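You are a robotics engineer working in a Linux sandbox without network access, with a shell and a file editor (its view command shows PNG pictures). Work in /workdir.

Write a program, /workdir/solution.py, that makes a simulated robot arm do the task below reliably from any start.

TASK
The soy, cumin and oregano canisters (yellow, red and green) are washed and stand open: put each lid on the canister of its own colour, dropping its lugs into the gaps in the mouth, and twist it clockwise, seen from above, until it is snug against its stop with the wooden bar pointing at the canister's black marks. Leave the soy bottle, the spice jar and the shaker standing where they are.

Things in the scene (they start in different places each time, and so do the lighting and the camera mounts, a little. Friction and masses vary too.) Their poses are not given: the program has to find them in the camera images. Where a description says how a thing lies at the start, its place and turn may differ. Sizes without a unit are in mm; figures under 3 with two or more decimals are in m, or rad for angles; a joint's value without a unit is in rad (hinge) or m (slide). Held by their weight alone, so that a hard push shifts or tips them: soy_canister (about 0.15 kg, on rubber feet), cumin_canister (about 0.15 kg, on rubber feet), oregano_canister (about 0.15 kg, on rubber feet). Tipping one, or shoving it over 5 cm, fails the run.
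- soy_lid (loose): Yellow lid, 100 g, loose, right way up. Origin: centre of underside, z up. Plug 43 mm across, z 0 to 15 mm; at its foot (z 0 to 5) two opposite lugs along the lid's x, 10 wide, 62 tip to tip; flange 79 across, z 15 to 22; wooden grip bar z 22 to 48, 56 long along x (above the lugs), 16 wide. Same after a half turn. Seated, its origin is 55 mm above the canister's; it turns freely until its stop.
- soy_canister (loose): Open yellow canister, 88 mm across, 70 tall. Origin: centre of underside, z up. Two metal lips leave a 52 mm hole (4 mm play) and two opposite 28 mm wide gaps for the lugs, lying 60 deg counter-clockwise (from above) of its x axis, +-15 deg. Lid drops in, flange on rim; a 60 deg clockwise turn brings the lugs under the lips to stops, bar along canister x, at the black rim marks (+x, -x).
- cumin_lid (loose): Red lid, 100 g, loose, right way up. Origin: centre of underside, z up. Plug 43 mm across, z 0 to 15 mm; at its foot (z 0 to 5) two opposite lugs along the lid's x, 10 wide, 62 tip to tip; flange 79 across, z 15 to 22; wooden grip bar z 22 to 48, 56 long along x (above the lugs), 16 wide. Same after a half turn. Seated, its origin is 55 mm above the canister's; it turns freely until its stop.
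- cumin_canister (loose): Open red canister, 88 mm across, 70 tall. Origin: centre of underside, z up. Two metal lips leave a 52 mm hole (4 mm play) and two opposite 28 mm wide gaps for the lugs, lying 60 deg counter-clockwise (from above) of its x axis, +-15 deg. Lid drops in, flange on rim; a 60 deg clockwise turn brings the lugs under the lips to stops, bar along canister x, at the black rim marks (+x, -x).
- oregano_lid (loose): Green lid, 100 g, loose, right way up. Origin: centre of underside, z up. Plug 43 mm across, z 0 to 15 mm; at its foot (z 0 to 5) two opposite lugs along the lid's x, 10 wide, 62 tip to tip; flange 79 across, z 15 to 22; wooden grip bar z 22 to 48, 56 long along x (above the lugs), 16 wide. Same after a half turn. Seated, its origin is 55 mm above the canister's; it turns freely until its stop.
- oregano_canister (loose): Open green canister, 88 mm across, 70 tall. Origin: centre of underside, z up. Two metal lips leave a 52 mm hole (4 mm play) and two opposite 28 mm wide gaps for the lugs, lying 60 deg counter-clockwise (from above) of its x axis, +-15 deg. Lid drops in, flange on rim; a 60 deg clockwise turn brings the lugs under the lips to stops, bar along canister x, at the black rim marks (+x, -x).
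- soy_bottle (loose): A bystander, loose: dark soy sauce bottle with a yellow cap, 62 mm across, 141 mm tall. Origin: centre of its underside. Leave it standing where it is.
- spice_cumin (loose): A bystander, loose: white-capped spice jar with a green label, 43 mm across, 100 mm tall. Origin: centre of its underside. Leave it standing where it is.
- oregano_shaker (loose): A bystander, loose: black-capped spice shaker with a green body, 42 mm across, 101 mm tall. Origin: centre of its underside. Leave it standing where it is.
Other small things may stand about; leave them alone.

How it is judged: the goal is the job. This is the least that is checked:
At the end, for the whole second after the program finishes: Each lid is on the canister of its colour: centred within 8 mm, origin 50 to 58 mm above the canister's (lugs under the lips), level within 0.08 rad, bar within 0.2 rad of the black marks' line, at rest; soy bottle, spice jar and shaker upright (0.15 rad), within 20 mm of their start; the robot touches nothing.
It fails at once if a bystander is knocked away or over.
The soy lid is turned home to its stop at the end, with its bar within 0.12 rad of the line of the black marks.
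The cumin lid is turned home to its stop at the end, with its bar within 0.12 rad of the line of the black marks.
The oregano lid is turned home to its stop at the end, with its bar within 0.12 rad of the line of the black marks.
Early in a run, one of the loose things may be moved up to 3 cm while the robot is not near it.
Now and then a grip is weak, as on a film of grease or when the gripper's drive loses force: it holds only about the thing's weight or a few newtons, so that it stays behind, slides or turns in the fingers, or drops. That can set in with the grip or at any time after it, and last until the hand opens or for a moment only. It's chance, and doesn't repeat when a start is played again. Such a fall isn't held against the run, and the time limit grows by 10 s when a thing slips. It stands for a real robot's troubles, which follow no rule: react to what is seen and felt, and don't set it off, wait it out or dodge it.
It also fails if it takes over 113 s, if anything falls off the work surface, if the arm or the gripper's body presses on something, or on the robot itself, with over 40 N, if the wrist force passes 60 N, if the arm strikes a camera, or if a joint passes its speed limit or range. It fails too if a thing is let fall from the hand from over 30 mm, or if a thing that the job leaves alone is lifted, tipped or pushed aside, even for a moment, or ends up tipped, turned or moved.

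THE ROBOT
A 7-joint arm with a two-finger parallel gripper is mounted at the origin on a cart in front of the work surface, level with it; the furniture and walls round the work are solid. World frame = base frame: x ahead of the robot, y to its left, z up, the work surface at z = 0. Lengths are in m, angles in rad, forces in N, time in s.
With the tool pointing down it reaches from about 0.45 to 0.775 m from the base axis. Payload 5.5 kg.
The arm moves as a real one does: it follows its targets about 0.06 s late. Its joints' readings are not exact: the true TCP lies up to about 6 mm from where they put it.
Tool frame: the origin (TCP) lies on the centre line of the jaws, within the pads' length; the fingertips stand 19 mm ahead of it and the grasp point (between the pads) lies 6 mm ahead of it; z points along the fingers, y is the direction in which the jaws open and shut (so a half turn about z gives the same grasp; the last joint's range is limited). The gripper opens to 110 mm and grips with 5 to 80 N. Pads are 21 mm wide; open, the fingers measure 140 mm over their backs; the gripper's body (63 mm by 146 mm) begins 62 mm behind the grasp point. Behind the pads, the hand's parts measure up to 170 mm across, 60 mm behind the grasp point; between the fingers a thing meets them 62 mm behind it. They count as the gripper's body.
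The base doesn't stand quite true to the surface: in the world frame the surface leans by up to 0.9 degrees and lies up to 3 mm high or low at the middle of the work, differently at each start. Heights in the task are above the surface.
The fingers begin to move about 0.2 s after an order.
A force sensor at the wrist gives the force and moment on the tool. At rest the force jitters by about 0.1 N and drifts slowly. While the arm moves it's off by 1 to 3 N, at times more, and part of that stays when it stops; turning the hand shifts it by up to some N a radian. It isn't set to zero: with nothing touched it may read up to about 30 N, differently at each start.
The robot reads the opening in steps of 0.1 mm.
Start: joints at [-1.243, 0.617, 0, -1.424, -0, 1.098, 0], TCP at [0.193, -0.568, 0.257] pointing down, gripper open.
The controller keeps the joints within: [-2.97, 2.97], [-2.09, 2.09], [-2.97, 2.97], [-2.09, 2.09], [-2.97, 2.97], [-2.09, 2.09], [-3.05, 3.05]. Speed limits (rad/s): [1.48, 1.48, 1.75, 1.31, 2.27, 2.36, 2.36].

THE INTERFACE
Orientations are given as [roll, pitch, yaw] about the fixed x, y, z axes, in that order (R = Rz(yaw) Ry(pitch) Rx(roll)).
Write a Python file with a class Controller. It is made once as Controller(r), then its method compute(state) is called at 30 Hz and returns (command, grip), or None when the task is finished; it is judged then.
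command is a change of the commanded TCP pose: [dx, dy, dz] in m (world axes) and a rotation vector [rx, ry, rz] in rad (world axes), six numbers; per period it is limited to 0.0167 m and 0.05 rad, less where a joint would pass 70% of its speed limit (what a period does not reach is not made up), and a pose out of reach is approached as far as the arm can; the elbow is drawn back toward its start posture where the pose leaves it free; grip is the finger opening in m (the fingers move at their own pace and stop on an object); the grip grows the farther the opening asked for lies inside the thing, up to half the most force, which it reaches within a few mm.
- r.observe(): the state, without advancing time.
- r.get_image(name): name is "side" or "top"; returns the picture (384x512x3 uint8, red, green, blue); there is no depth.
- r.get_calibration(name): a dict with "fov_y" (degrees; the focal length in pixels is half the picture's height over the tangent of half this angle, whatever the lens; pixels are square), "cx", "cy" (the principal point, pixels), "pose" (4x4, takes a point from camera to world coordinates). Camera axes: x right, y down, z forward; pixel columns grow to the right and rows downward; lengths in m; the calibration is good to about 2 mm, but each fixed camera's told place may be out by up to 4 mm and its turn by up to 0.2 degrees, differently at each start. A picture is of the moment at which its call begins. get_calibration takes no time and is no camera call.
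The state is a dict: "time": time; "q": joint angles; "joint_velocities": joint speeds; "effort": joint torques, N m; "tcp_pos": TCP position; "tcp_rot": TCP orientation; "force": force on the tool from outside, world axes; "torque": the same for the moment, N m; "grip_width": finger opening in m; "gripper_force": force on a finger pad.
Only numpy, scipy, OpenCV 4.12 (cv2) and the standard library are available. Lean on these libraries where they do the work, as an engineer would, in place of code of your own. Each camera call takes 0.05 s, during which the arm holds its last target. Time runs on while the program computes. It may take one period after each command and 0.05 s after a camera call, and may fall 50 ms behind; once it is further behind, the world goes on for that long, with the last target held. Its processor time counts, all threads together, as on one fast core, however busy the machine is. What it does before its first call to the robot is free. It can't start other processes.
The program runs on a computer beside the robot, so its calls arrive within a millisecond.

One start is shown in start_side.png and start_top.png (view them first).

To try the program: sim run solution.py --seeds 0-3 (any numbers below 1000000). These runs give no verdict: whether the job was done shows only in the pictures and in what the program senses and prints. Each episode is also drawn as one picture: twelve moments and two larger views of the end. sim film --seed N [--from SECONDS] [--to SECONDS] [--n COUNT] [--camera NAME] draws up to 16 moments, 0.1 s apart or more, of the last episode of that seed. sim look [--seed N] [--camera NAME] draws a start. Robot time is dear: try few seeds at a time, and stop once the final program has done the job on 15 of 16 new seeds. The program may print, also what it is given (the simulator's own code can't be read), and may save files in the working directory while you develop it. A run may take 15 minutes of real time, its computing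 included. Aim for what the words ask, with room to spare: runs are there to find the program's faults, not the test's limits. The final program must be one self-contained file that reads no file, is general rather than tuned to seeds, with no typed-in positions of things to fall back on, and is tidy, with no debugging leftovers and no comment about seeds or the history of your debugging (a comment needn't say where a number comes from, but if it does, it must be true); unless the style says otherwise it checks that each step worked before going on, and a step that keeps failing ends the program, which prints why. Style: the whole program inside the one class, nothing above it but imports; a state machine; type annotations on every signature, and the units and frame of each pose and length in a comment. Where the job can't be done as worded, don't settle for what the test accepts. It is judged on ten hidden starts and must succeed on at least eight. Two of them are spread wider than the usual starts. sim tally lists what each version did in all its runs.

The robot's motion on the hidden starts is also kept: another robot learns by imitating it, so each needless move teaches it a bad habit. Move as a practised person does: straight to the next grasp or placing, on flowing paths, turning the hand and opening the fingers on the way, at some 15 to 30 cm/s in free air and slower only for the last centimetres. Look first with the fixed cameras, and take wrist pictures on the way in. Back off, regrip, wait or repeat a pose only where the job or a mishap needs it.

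```bash
cd /workdir; ls -la; sim --help; nproc; python3 -V
```

View /workdir/start_side.png

View /workdir/start_top.png

```text
total 616
drwxr-xr-x  3 agent agent   4096 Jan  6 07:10 .
drwxr-xr-x 23 root  root    4096 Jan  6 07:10 ..
drwxr-xr-x  2 agent agent   4096 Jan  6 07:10 pics
-rw-r--r--  1 agent agent 360586 Jan  1  1970 start_side.png
-rw-r--r--  1 agent agent 250400 Jan  1  1970 start_top.png
usage: sim [-h] {run,look,film,tally} ...

positional arguments:
  {run,look,film,tally}

options:
  -h, --help            show this help message and exit
4
Python 3.13.15
```

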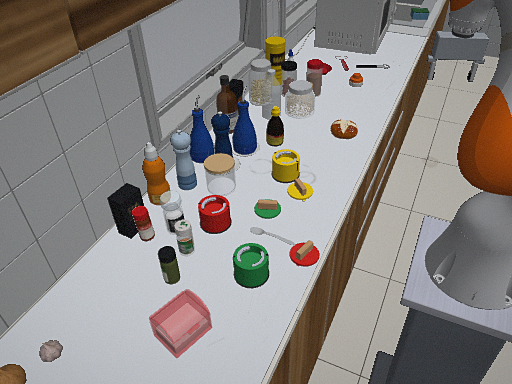

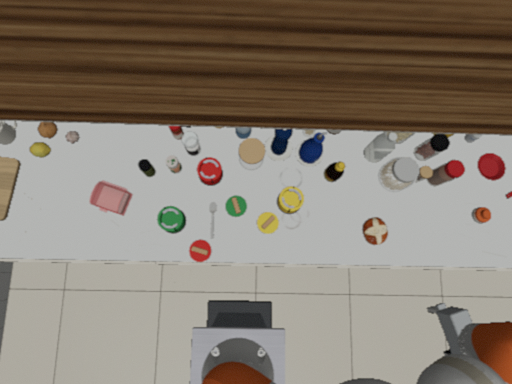

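```bash
cd /workdir; for c in run look film tally; do sim $c --help; done; ls pics; sim tally
python3 -c "
import cv2
for n in ['side','top']:
    im=cv2.imread(f'start_{n}.png'); 
    c=im[130:300,170:340] if n=='side' else im[130:280,140:340]
    cv2.imwrite(f'z_{n}.png',cv2.resize(c,None,fx=6,fy=6,interpolation=cv2.INTER_CUBIC))
"
```

View /workdir/z_side.png

View /workdir/z_top.png

```text
usage: sim run [-h] [--seeds SEEDS] [--film] program

positional arguments:
  program

options:
  -h, --help     show this help message and exit
  --seeds SEEDS
  --film
usage: sim look [-h] [--seed SEED] [--camera CAMERA]

options:
  -h, --help       show this help message and exit
  --seed SEED
  --camera CAMERA
usage: sim film [-h] [--seed SEED] [--from START] [--to STOP] [--n N]
                [--camera CAMERA]

options:
  -h, --help       show this help message and exit
  --seed SEED
  --from START
  --to STOP
  --n N
  --camera CAMERA
usage: sim tally [-h] [program]

positional arguments:
  program

options:
  -h, --help  show this help message and exit
no runs yet
```

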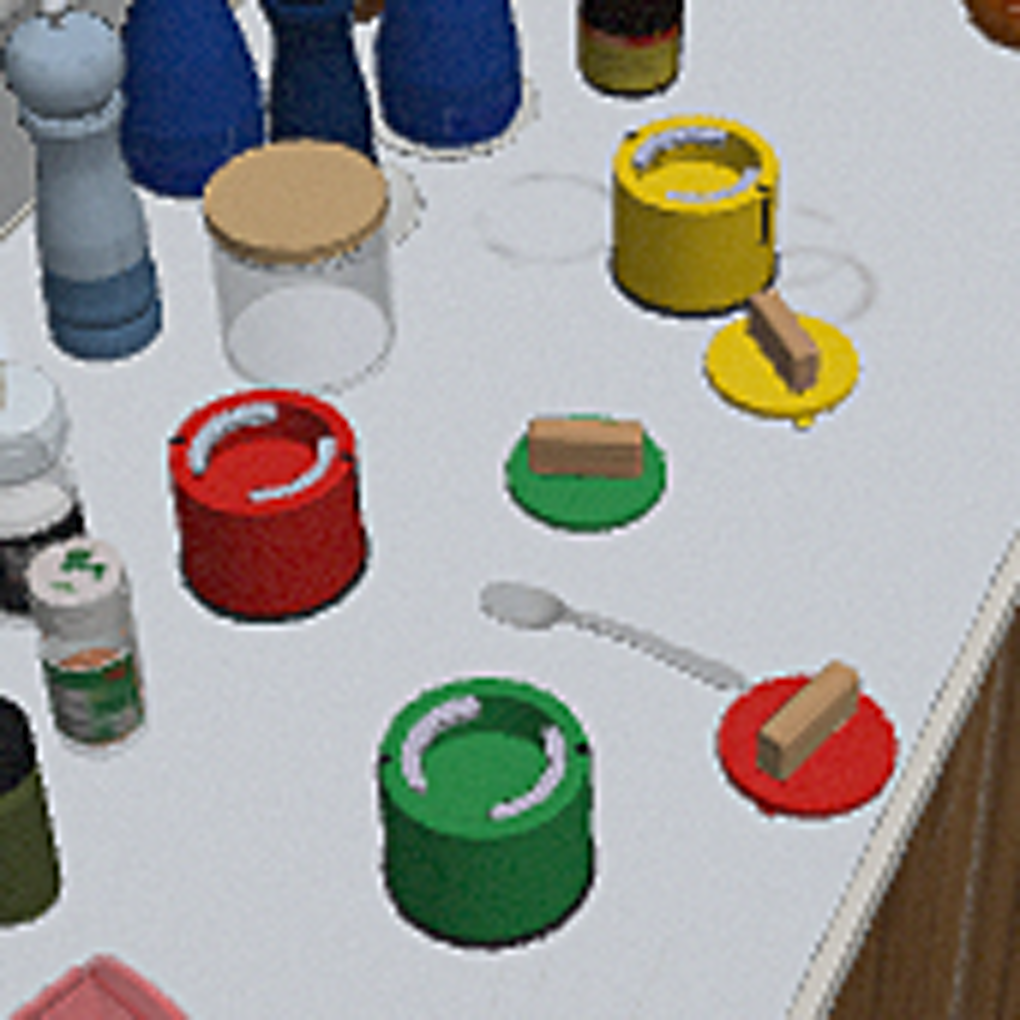

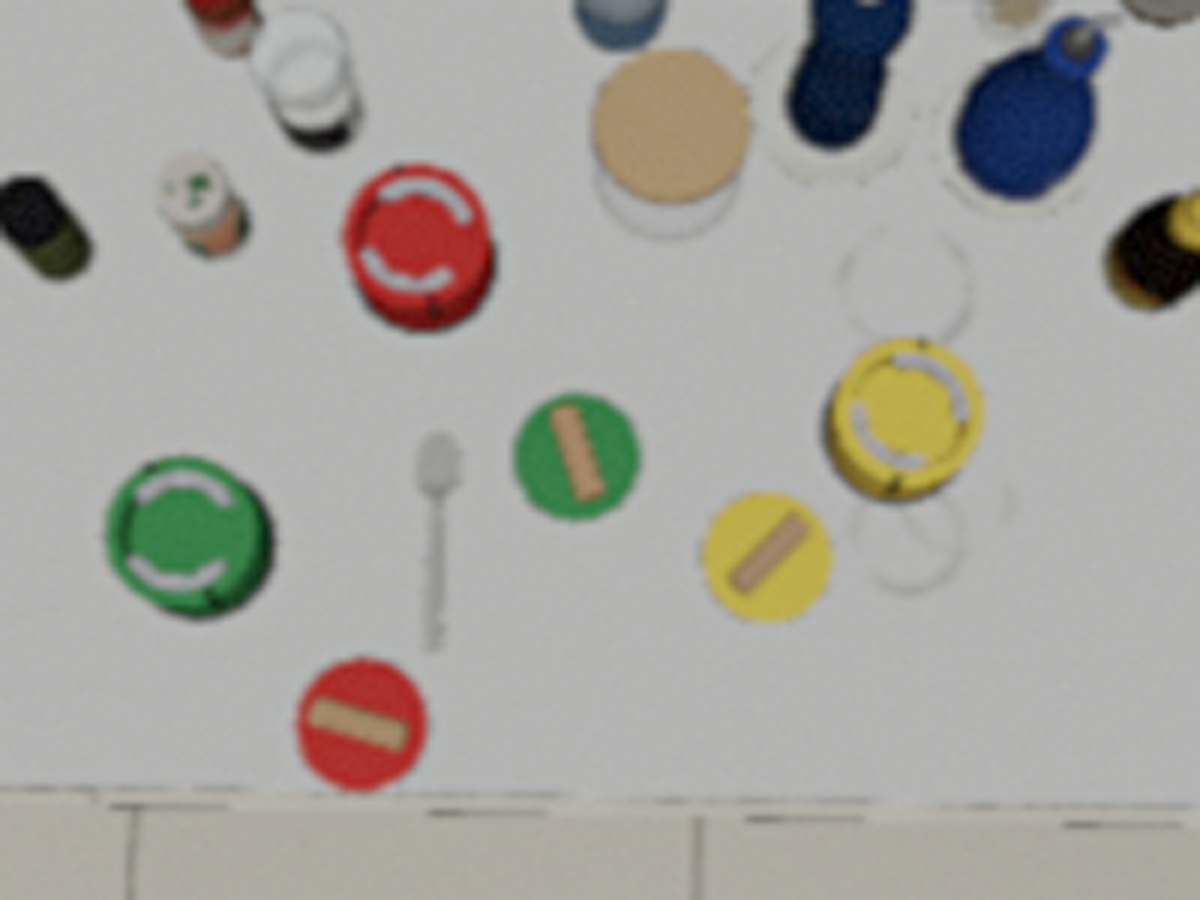

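```bash
cd /workdir; mkdir -p data; cat > grab.py <<'E'
import numpy as np, pickle, time, os
class Controller:
    def __init__(s,r):
        s.r=r
    def compute(s,st):
        d={'st':st}
        for n in ['side','top']:
            d[n]=[s.r.get_image(n) for _ in range(2)]; d[n+'_cal']=s.r.get_calibration(n)
        k=len(os.listdir('data'))
        pickle.dump(d,open(f'data/g_{time.time_ns()}.pkl','wb'))
        print(st,d['side_cal'],d['top_cal'])
        return None
E
time sim run grab.py --seeds 0-1; ls data pics
```

```text
seed 0: ran (1.5 s)
  peaks (forces smoothed over 0.04 s; joint_speed as a share of its limit): {'wrist_N': 0.06, 'joint_speed': 0.0}
  printed:
    {'time': 0.0, 'q': array([-1.24300510e+00,  6.17297429e-01,  9.76016754e-06, -1.42439764e+00,
            5.38430474e-08,  1.09828636e+00,  9.53073971e-06]), 'joint_velocities': array([-0.00292776, -0.0018521 , -0.00239294, -0.00069818,  0.00135463,
            0.00452826,  0.00052026]), 'effort': array([-1.52280396e-01, -5.98028912e+01, -5.84759542e-01,  2.49114705e+01,
           -6.60536826e-01, -5.21079946e-02,  2.53167236e-02]), 'tcp_pos': array([ 0.19317686, -0.56805229,  0.25651261]), 'tcp_rot': array([3.14158694e+00, 1.61121627e-03, 1.89858595e+00]), 'force': array([  4.30640888,   8.19115742, -13.7147175 ]), 'torque': array([ 0.28479019, -0.2823254 , -0.08239261]), 'gripper_force': 0.0, 'grip_width': 0.110522} {'fov_y': 46.93150184832143, 'cx': 259.56953410508777, 'cy': 191.45066531465994, 'pose': array([[-0.90791668, -0.25523267,  0.33248096,  0.15402689],
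           [-0.41887077,  0.58147182, -0.69745093,  0.8921794 ],
           [-0.01531605, -0.77249389, -0.63483746,  0.88445803],
           [ 0.        ,  0.        ,  0.        ,  1.        ]])} {'fov_y': 55.28307705308772, 'cx': 252.79812622084162, 'cy': 193.43495164903973, 'pose': array([[ 0.00401164, -0.9836171 ,  0.18022573,  0.37828004],
           [-0.999975  , -0.00289658,  0.0064498 , -0.01467835],
           [-0.00582209, -0.1802471 , -0.98360413,  1.33197035],
           [ 0.        ,  0.        ,  0.        ,  1.        ]])}
seed 1: ran (1.5 s)
  peaks (forces smoothed over 0.04 s; joint_speed as a share of its limit): {'wrist_N': 0.03, 'joint_speed': 0.0}
  printed:
    {'time': 0.0, 'q': array([-1.24299887e+00,  6.17302911e-01,  1.09714788e-06, -1.42440370e+00,
            1.64615207e-06,  1.09830263e+00, -2.48748136e-06]), 'joint_velocities': array([-0.0025473 , -0.00010465,  0.00319167,  0.00233278,  0.00179533,
            0.00189775,  0.0012644 ]), 'effort': array([ 7.19260133e-01, -5.99360905e+01, -1.50407908e-01,  2.48663508e+01,
           -5.91094576e-01, -2.53978278e-02,  2.47733462e-02]), 'tcp_pos': array([ 0.19317381, -0.56804533,  0.25650715]), 'tcp_rot': array([3.14159056e+00, 1.58341765e-03, 1.89859641e+00]), 'force': array([ 1.19610551, -7.87001543, -3.53817516]), 'torque': array([-0.09436754, -0.02148514, -0.01215256]), 'gripper_force': 0.0, 'grip_width': 0.110522} {'fov_y': 46.93150184832143, 'cx': 259.56953410508777, 'cy': 191.45066531465994, 'pose': array([[-0.91532665, -0.2640082 ,  0.30409997,  0.18249904],
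           [-0.40267514,  0.58976509, -0.70002133,  0.9054701 ],
           [ 0.00546382, -0.76320168, -0.64613725,  0.90139319],
           [ 0.        ,  0.        ,  0.        ,  1.        ]])} {'fov_y': 55.28307705308772, 'cx': 252.79812622084162, 'cy': 193.43495164903973, 'pose': array([[-0.01909055, -0.98941899,  0.14382494,  0.39667227],
           [-0.99979901,  0.01801062, -0.00880702, -0.01391355],
           [ 0.00612345, -0.14396417, -0.98956396,  1.32879514],
           [ 0.        ,  0.        ,  0.        ,  1.        ]])}
2 run
data:
g_1799219515962377894.pkl
g_1799219517165493879.pkl

pics:

real	0m25.628s
user	0m0.063s
sys	0m0.025s
```

```bash
cd /workdir; sed -i '/print/d' grab.py; sim run grab.py --seeds 2-15 | tail -3; ls pics . ; python3 -c "
import cv2,pickle,glob,numpy as np
D=[pickle.load(open(f,'rb')) for f in sorted(glob.glob('data/g_*'))]
for n in ['side','top']:
  ims=[(d[n][0][110:300,110:380] if n=='top' else d[n][0][100:340,130:400])[:,:,::-1] for d in D]
  m=np.vstack([np.hstack(ims[i:i+4]) for i in range(0,16,4)])
  cv2.imwrite(f'm_{n}.png',cv2.resize(m,None,fx=1.7,fy=1.7,interpolation=cv2.INTER_CUBIC))
"
```

View /workdir/m_top.png

View /workdir/m_side.png

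```text
seed 15: ran (1.5 s)
  peaks (forces smoothed over 0.04 s; joint_speed as a share of its limit): {'wrist_N': 0.03, 'joint_speed': 0.0}
14 run
.:
data
grab.py
pics
start_side.png
start_top.png
z_side.png
z_top.png

pics:
```

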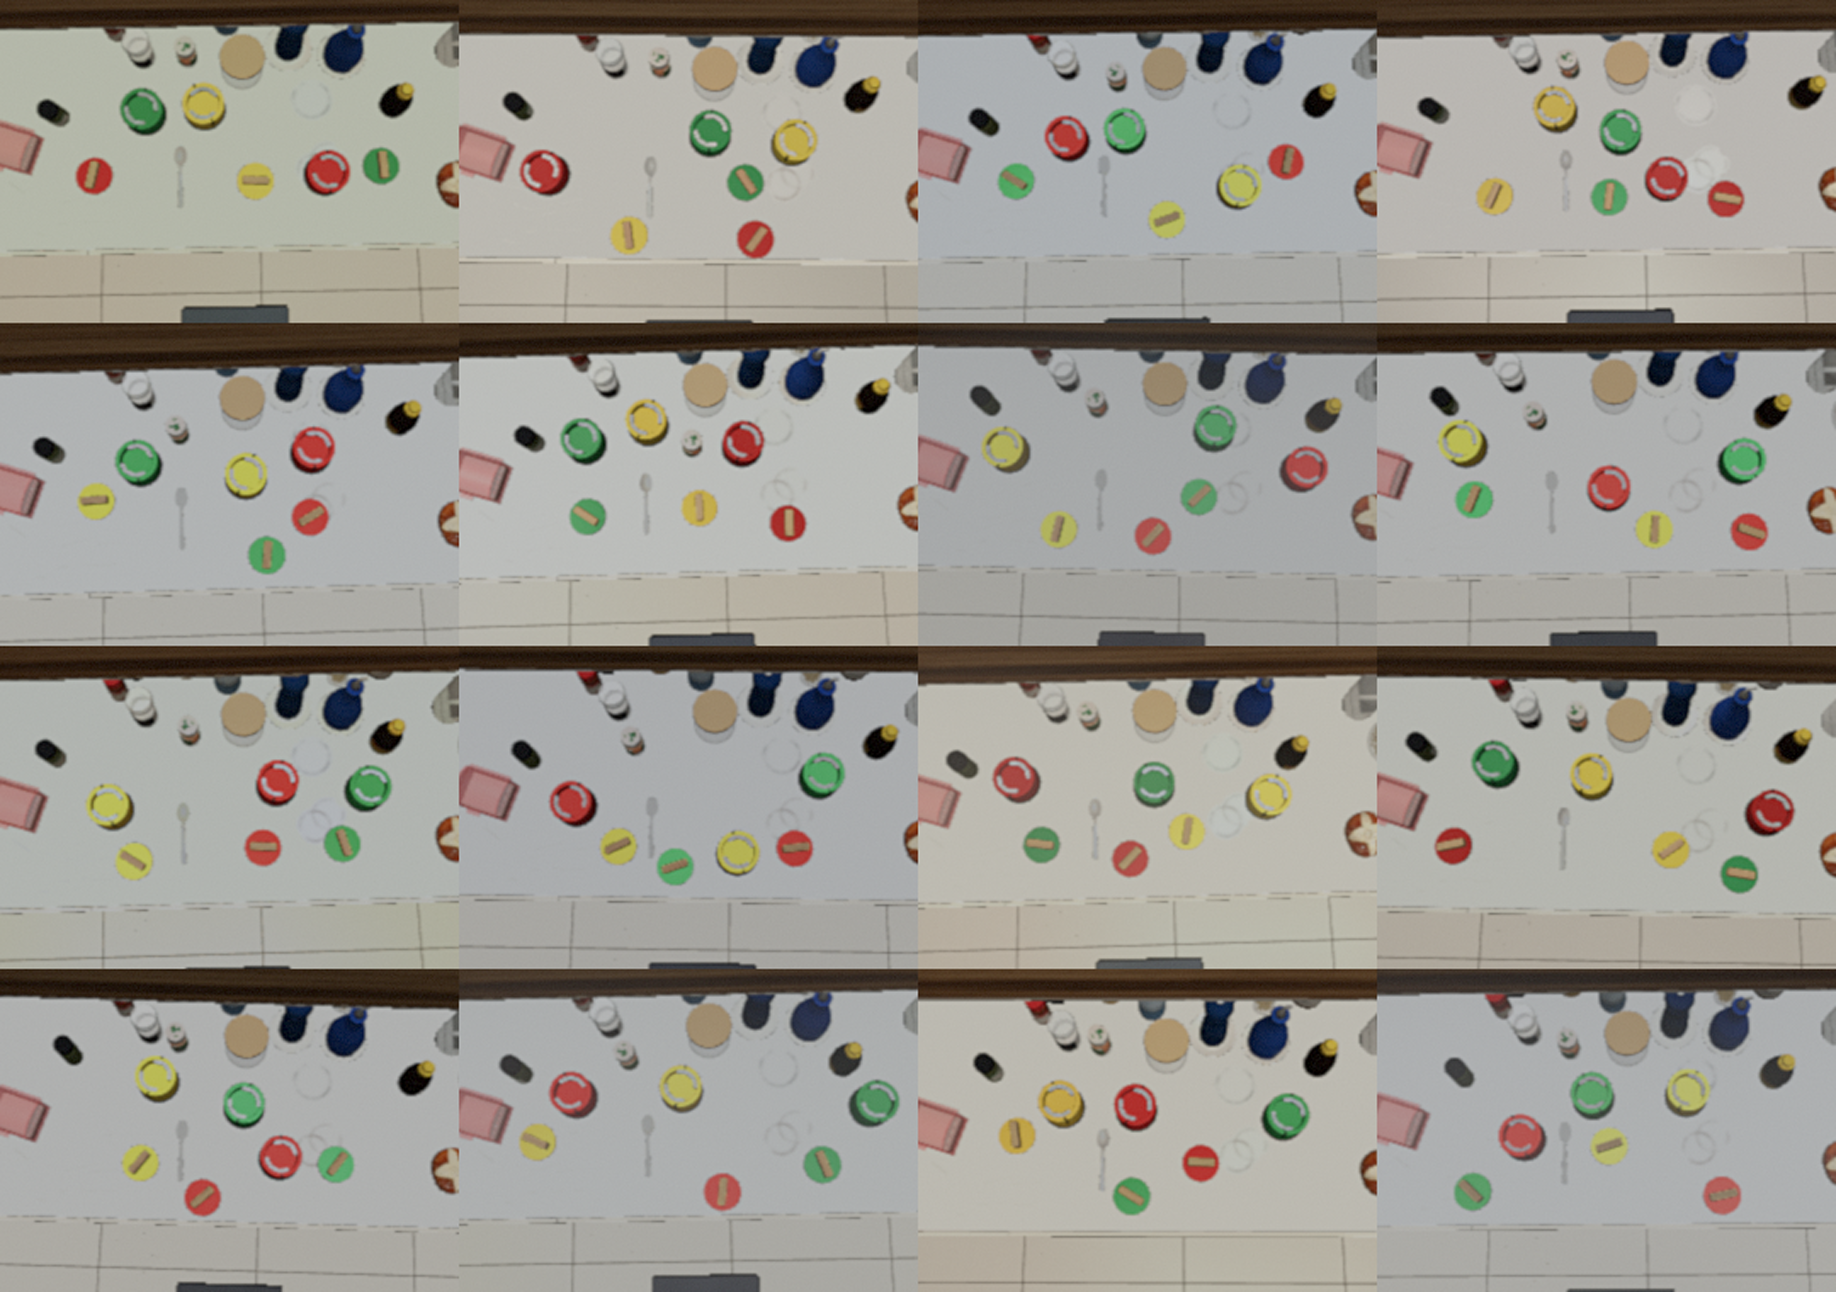

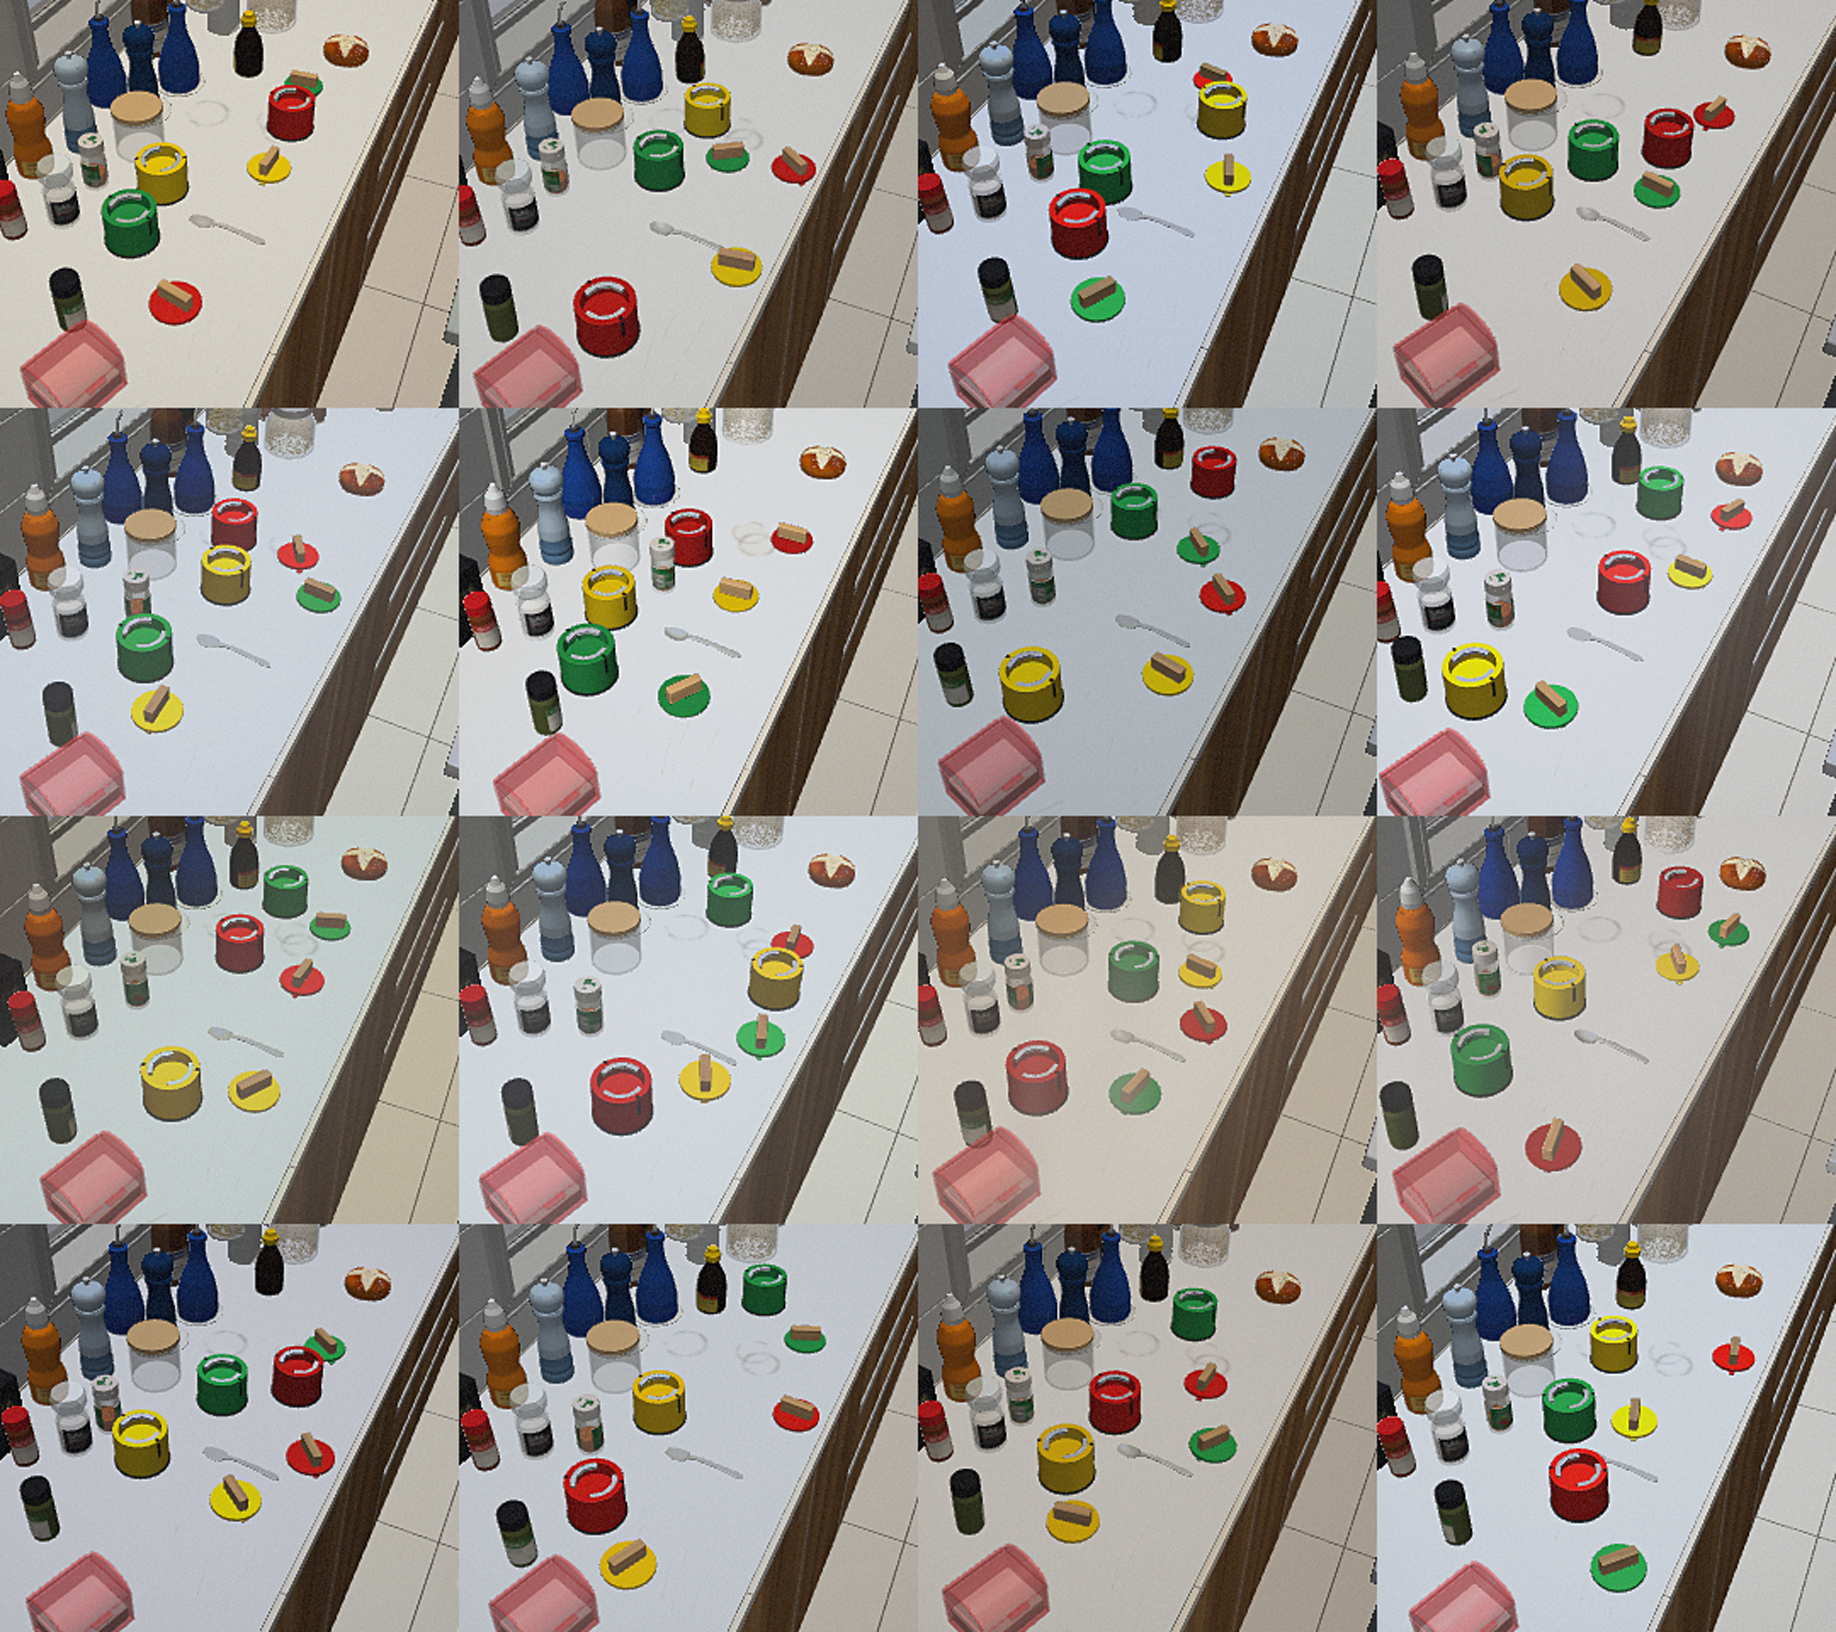

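```bash
cd /workdir; cat > common.py <<'E'
import cv2,pickle,glob,numpy as np
D=[pickle.load(open(f,'rb')) for f in sorted(glob.glob('data/g_*'))]
def K(c):
    f=192/np.tan(np.radians(c['fov_y'])/2); return f,c['cx'],c['cy']
def ray(c,u,v):
    f,cx,cy=K(c); d=c['pose'][:3,:3]@np.array([(u-cx)/f,(v-cy)/f,1]); return c['pose'][:3,3],d/np.linalg.norm(d)
def proj(c,P):
    f,cx,cy=K(c); p=(np.asarray(P)-c['pose'][:3,3])@c['pose'][:3,:3]; return p[...,:2]/p[...,2:]*f+[cx,cy]
def back(c,u,v,z):
    o,d=ray(c,u,v); return o+d*(z-o[2])/d[2]
def tri(a,b):
    A=np.c_[a[1],-b[1]]; t=np.linalg.lstsq(A,b[0]-a[0],rcond=None)[0]; return a[0]+t[0]*a[1], b[0]+t[1]*b[1]
E
python3 -c "
from common import *
d=D[0]
cv2.imwrite('a.png',cv2.resize(np.hstack([d['side'][0],d['top'][0]])[:,:,::-1],None,fx=2,fy=2,interpolation=cv2.INTER_CUBIC))
print(np.std(d['side'][0].astype(float)-d['side'][1]),np.std(d['top'][0].astype(float)-d['top'][1]))
cv2.imwrite('b.png',cv2.resize(D[1]['side'][0][255:315,190:250,::-1],None,fx=14,fy=14,interpolation=cv2.INTER_NEAREST))
"; sim look --seed 0; sim look --seed 0 --camera xx
```

View /workdir/a.png

View /workdir/b.png

```text
3.9602726488706717 2.3207993465183057
picture: /workdir/pics/look_1.png
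refused: cameras: side, top
```

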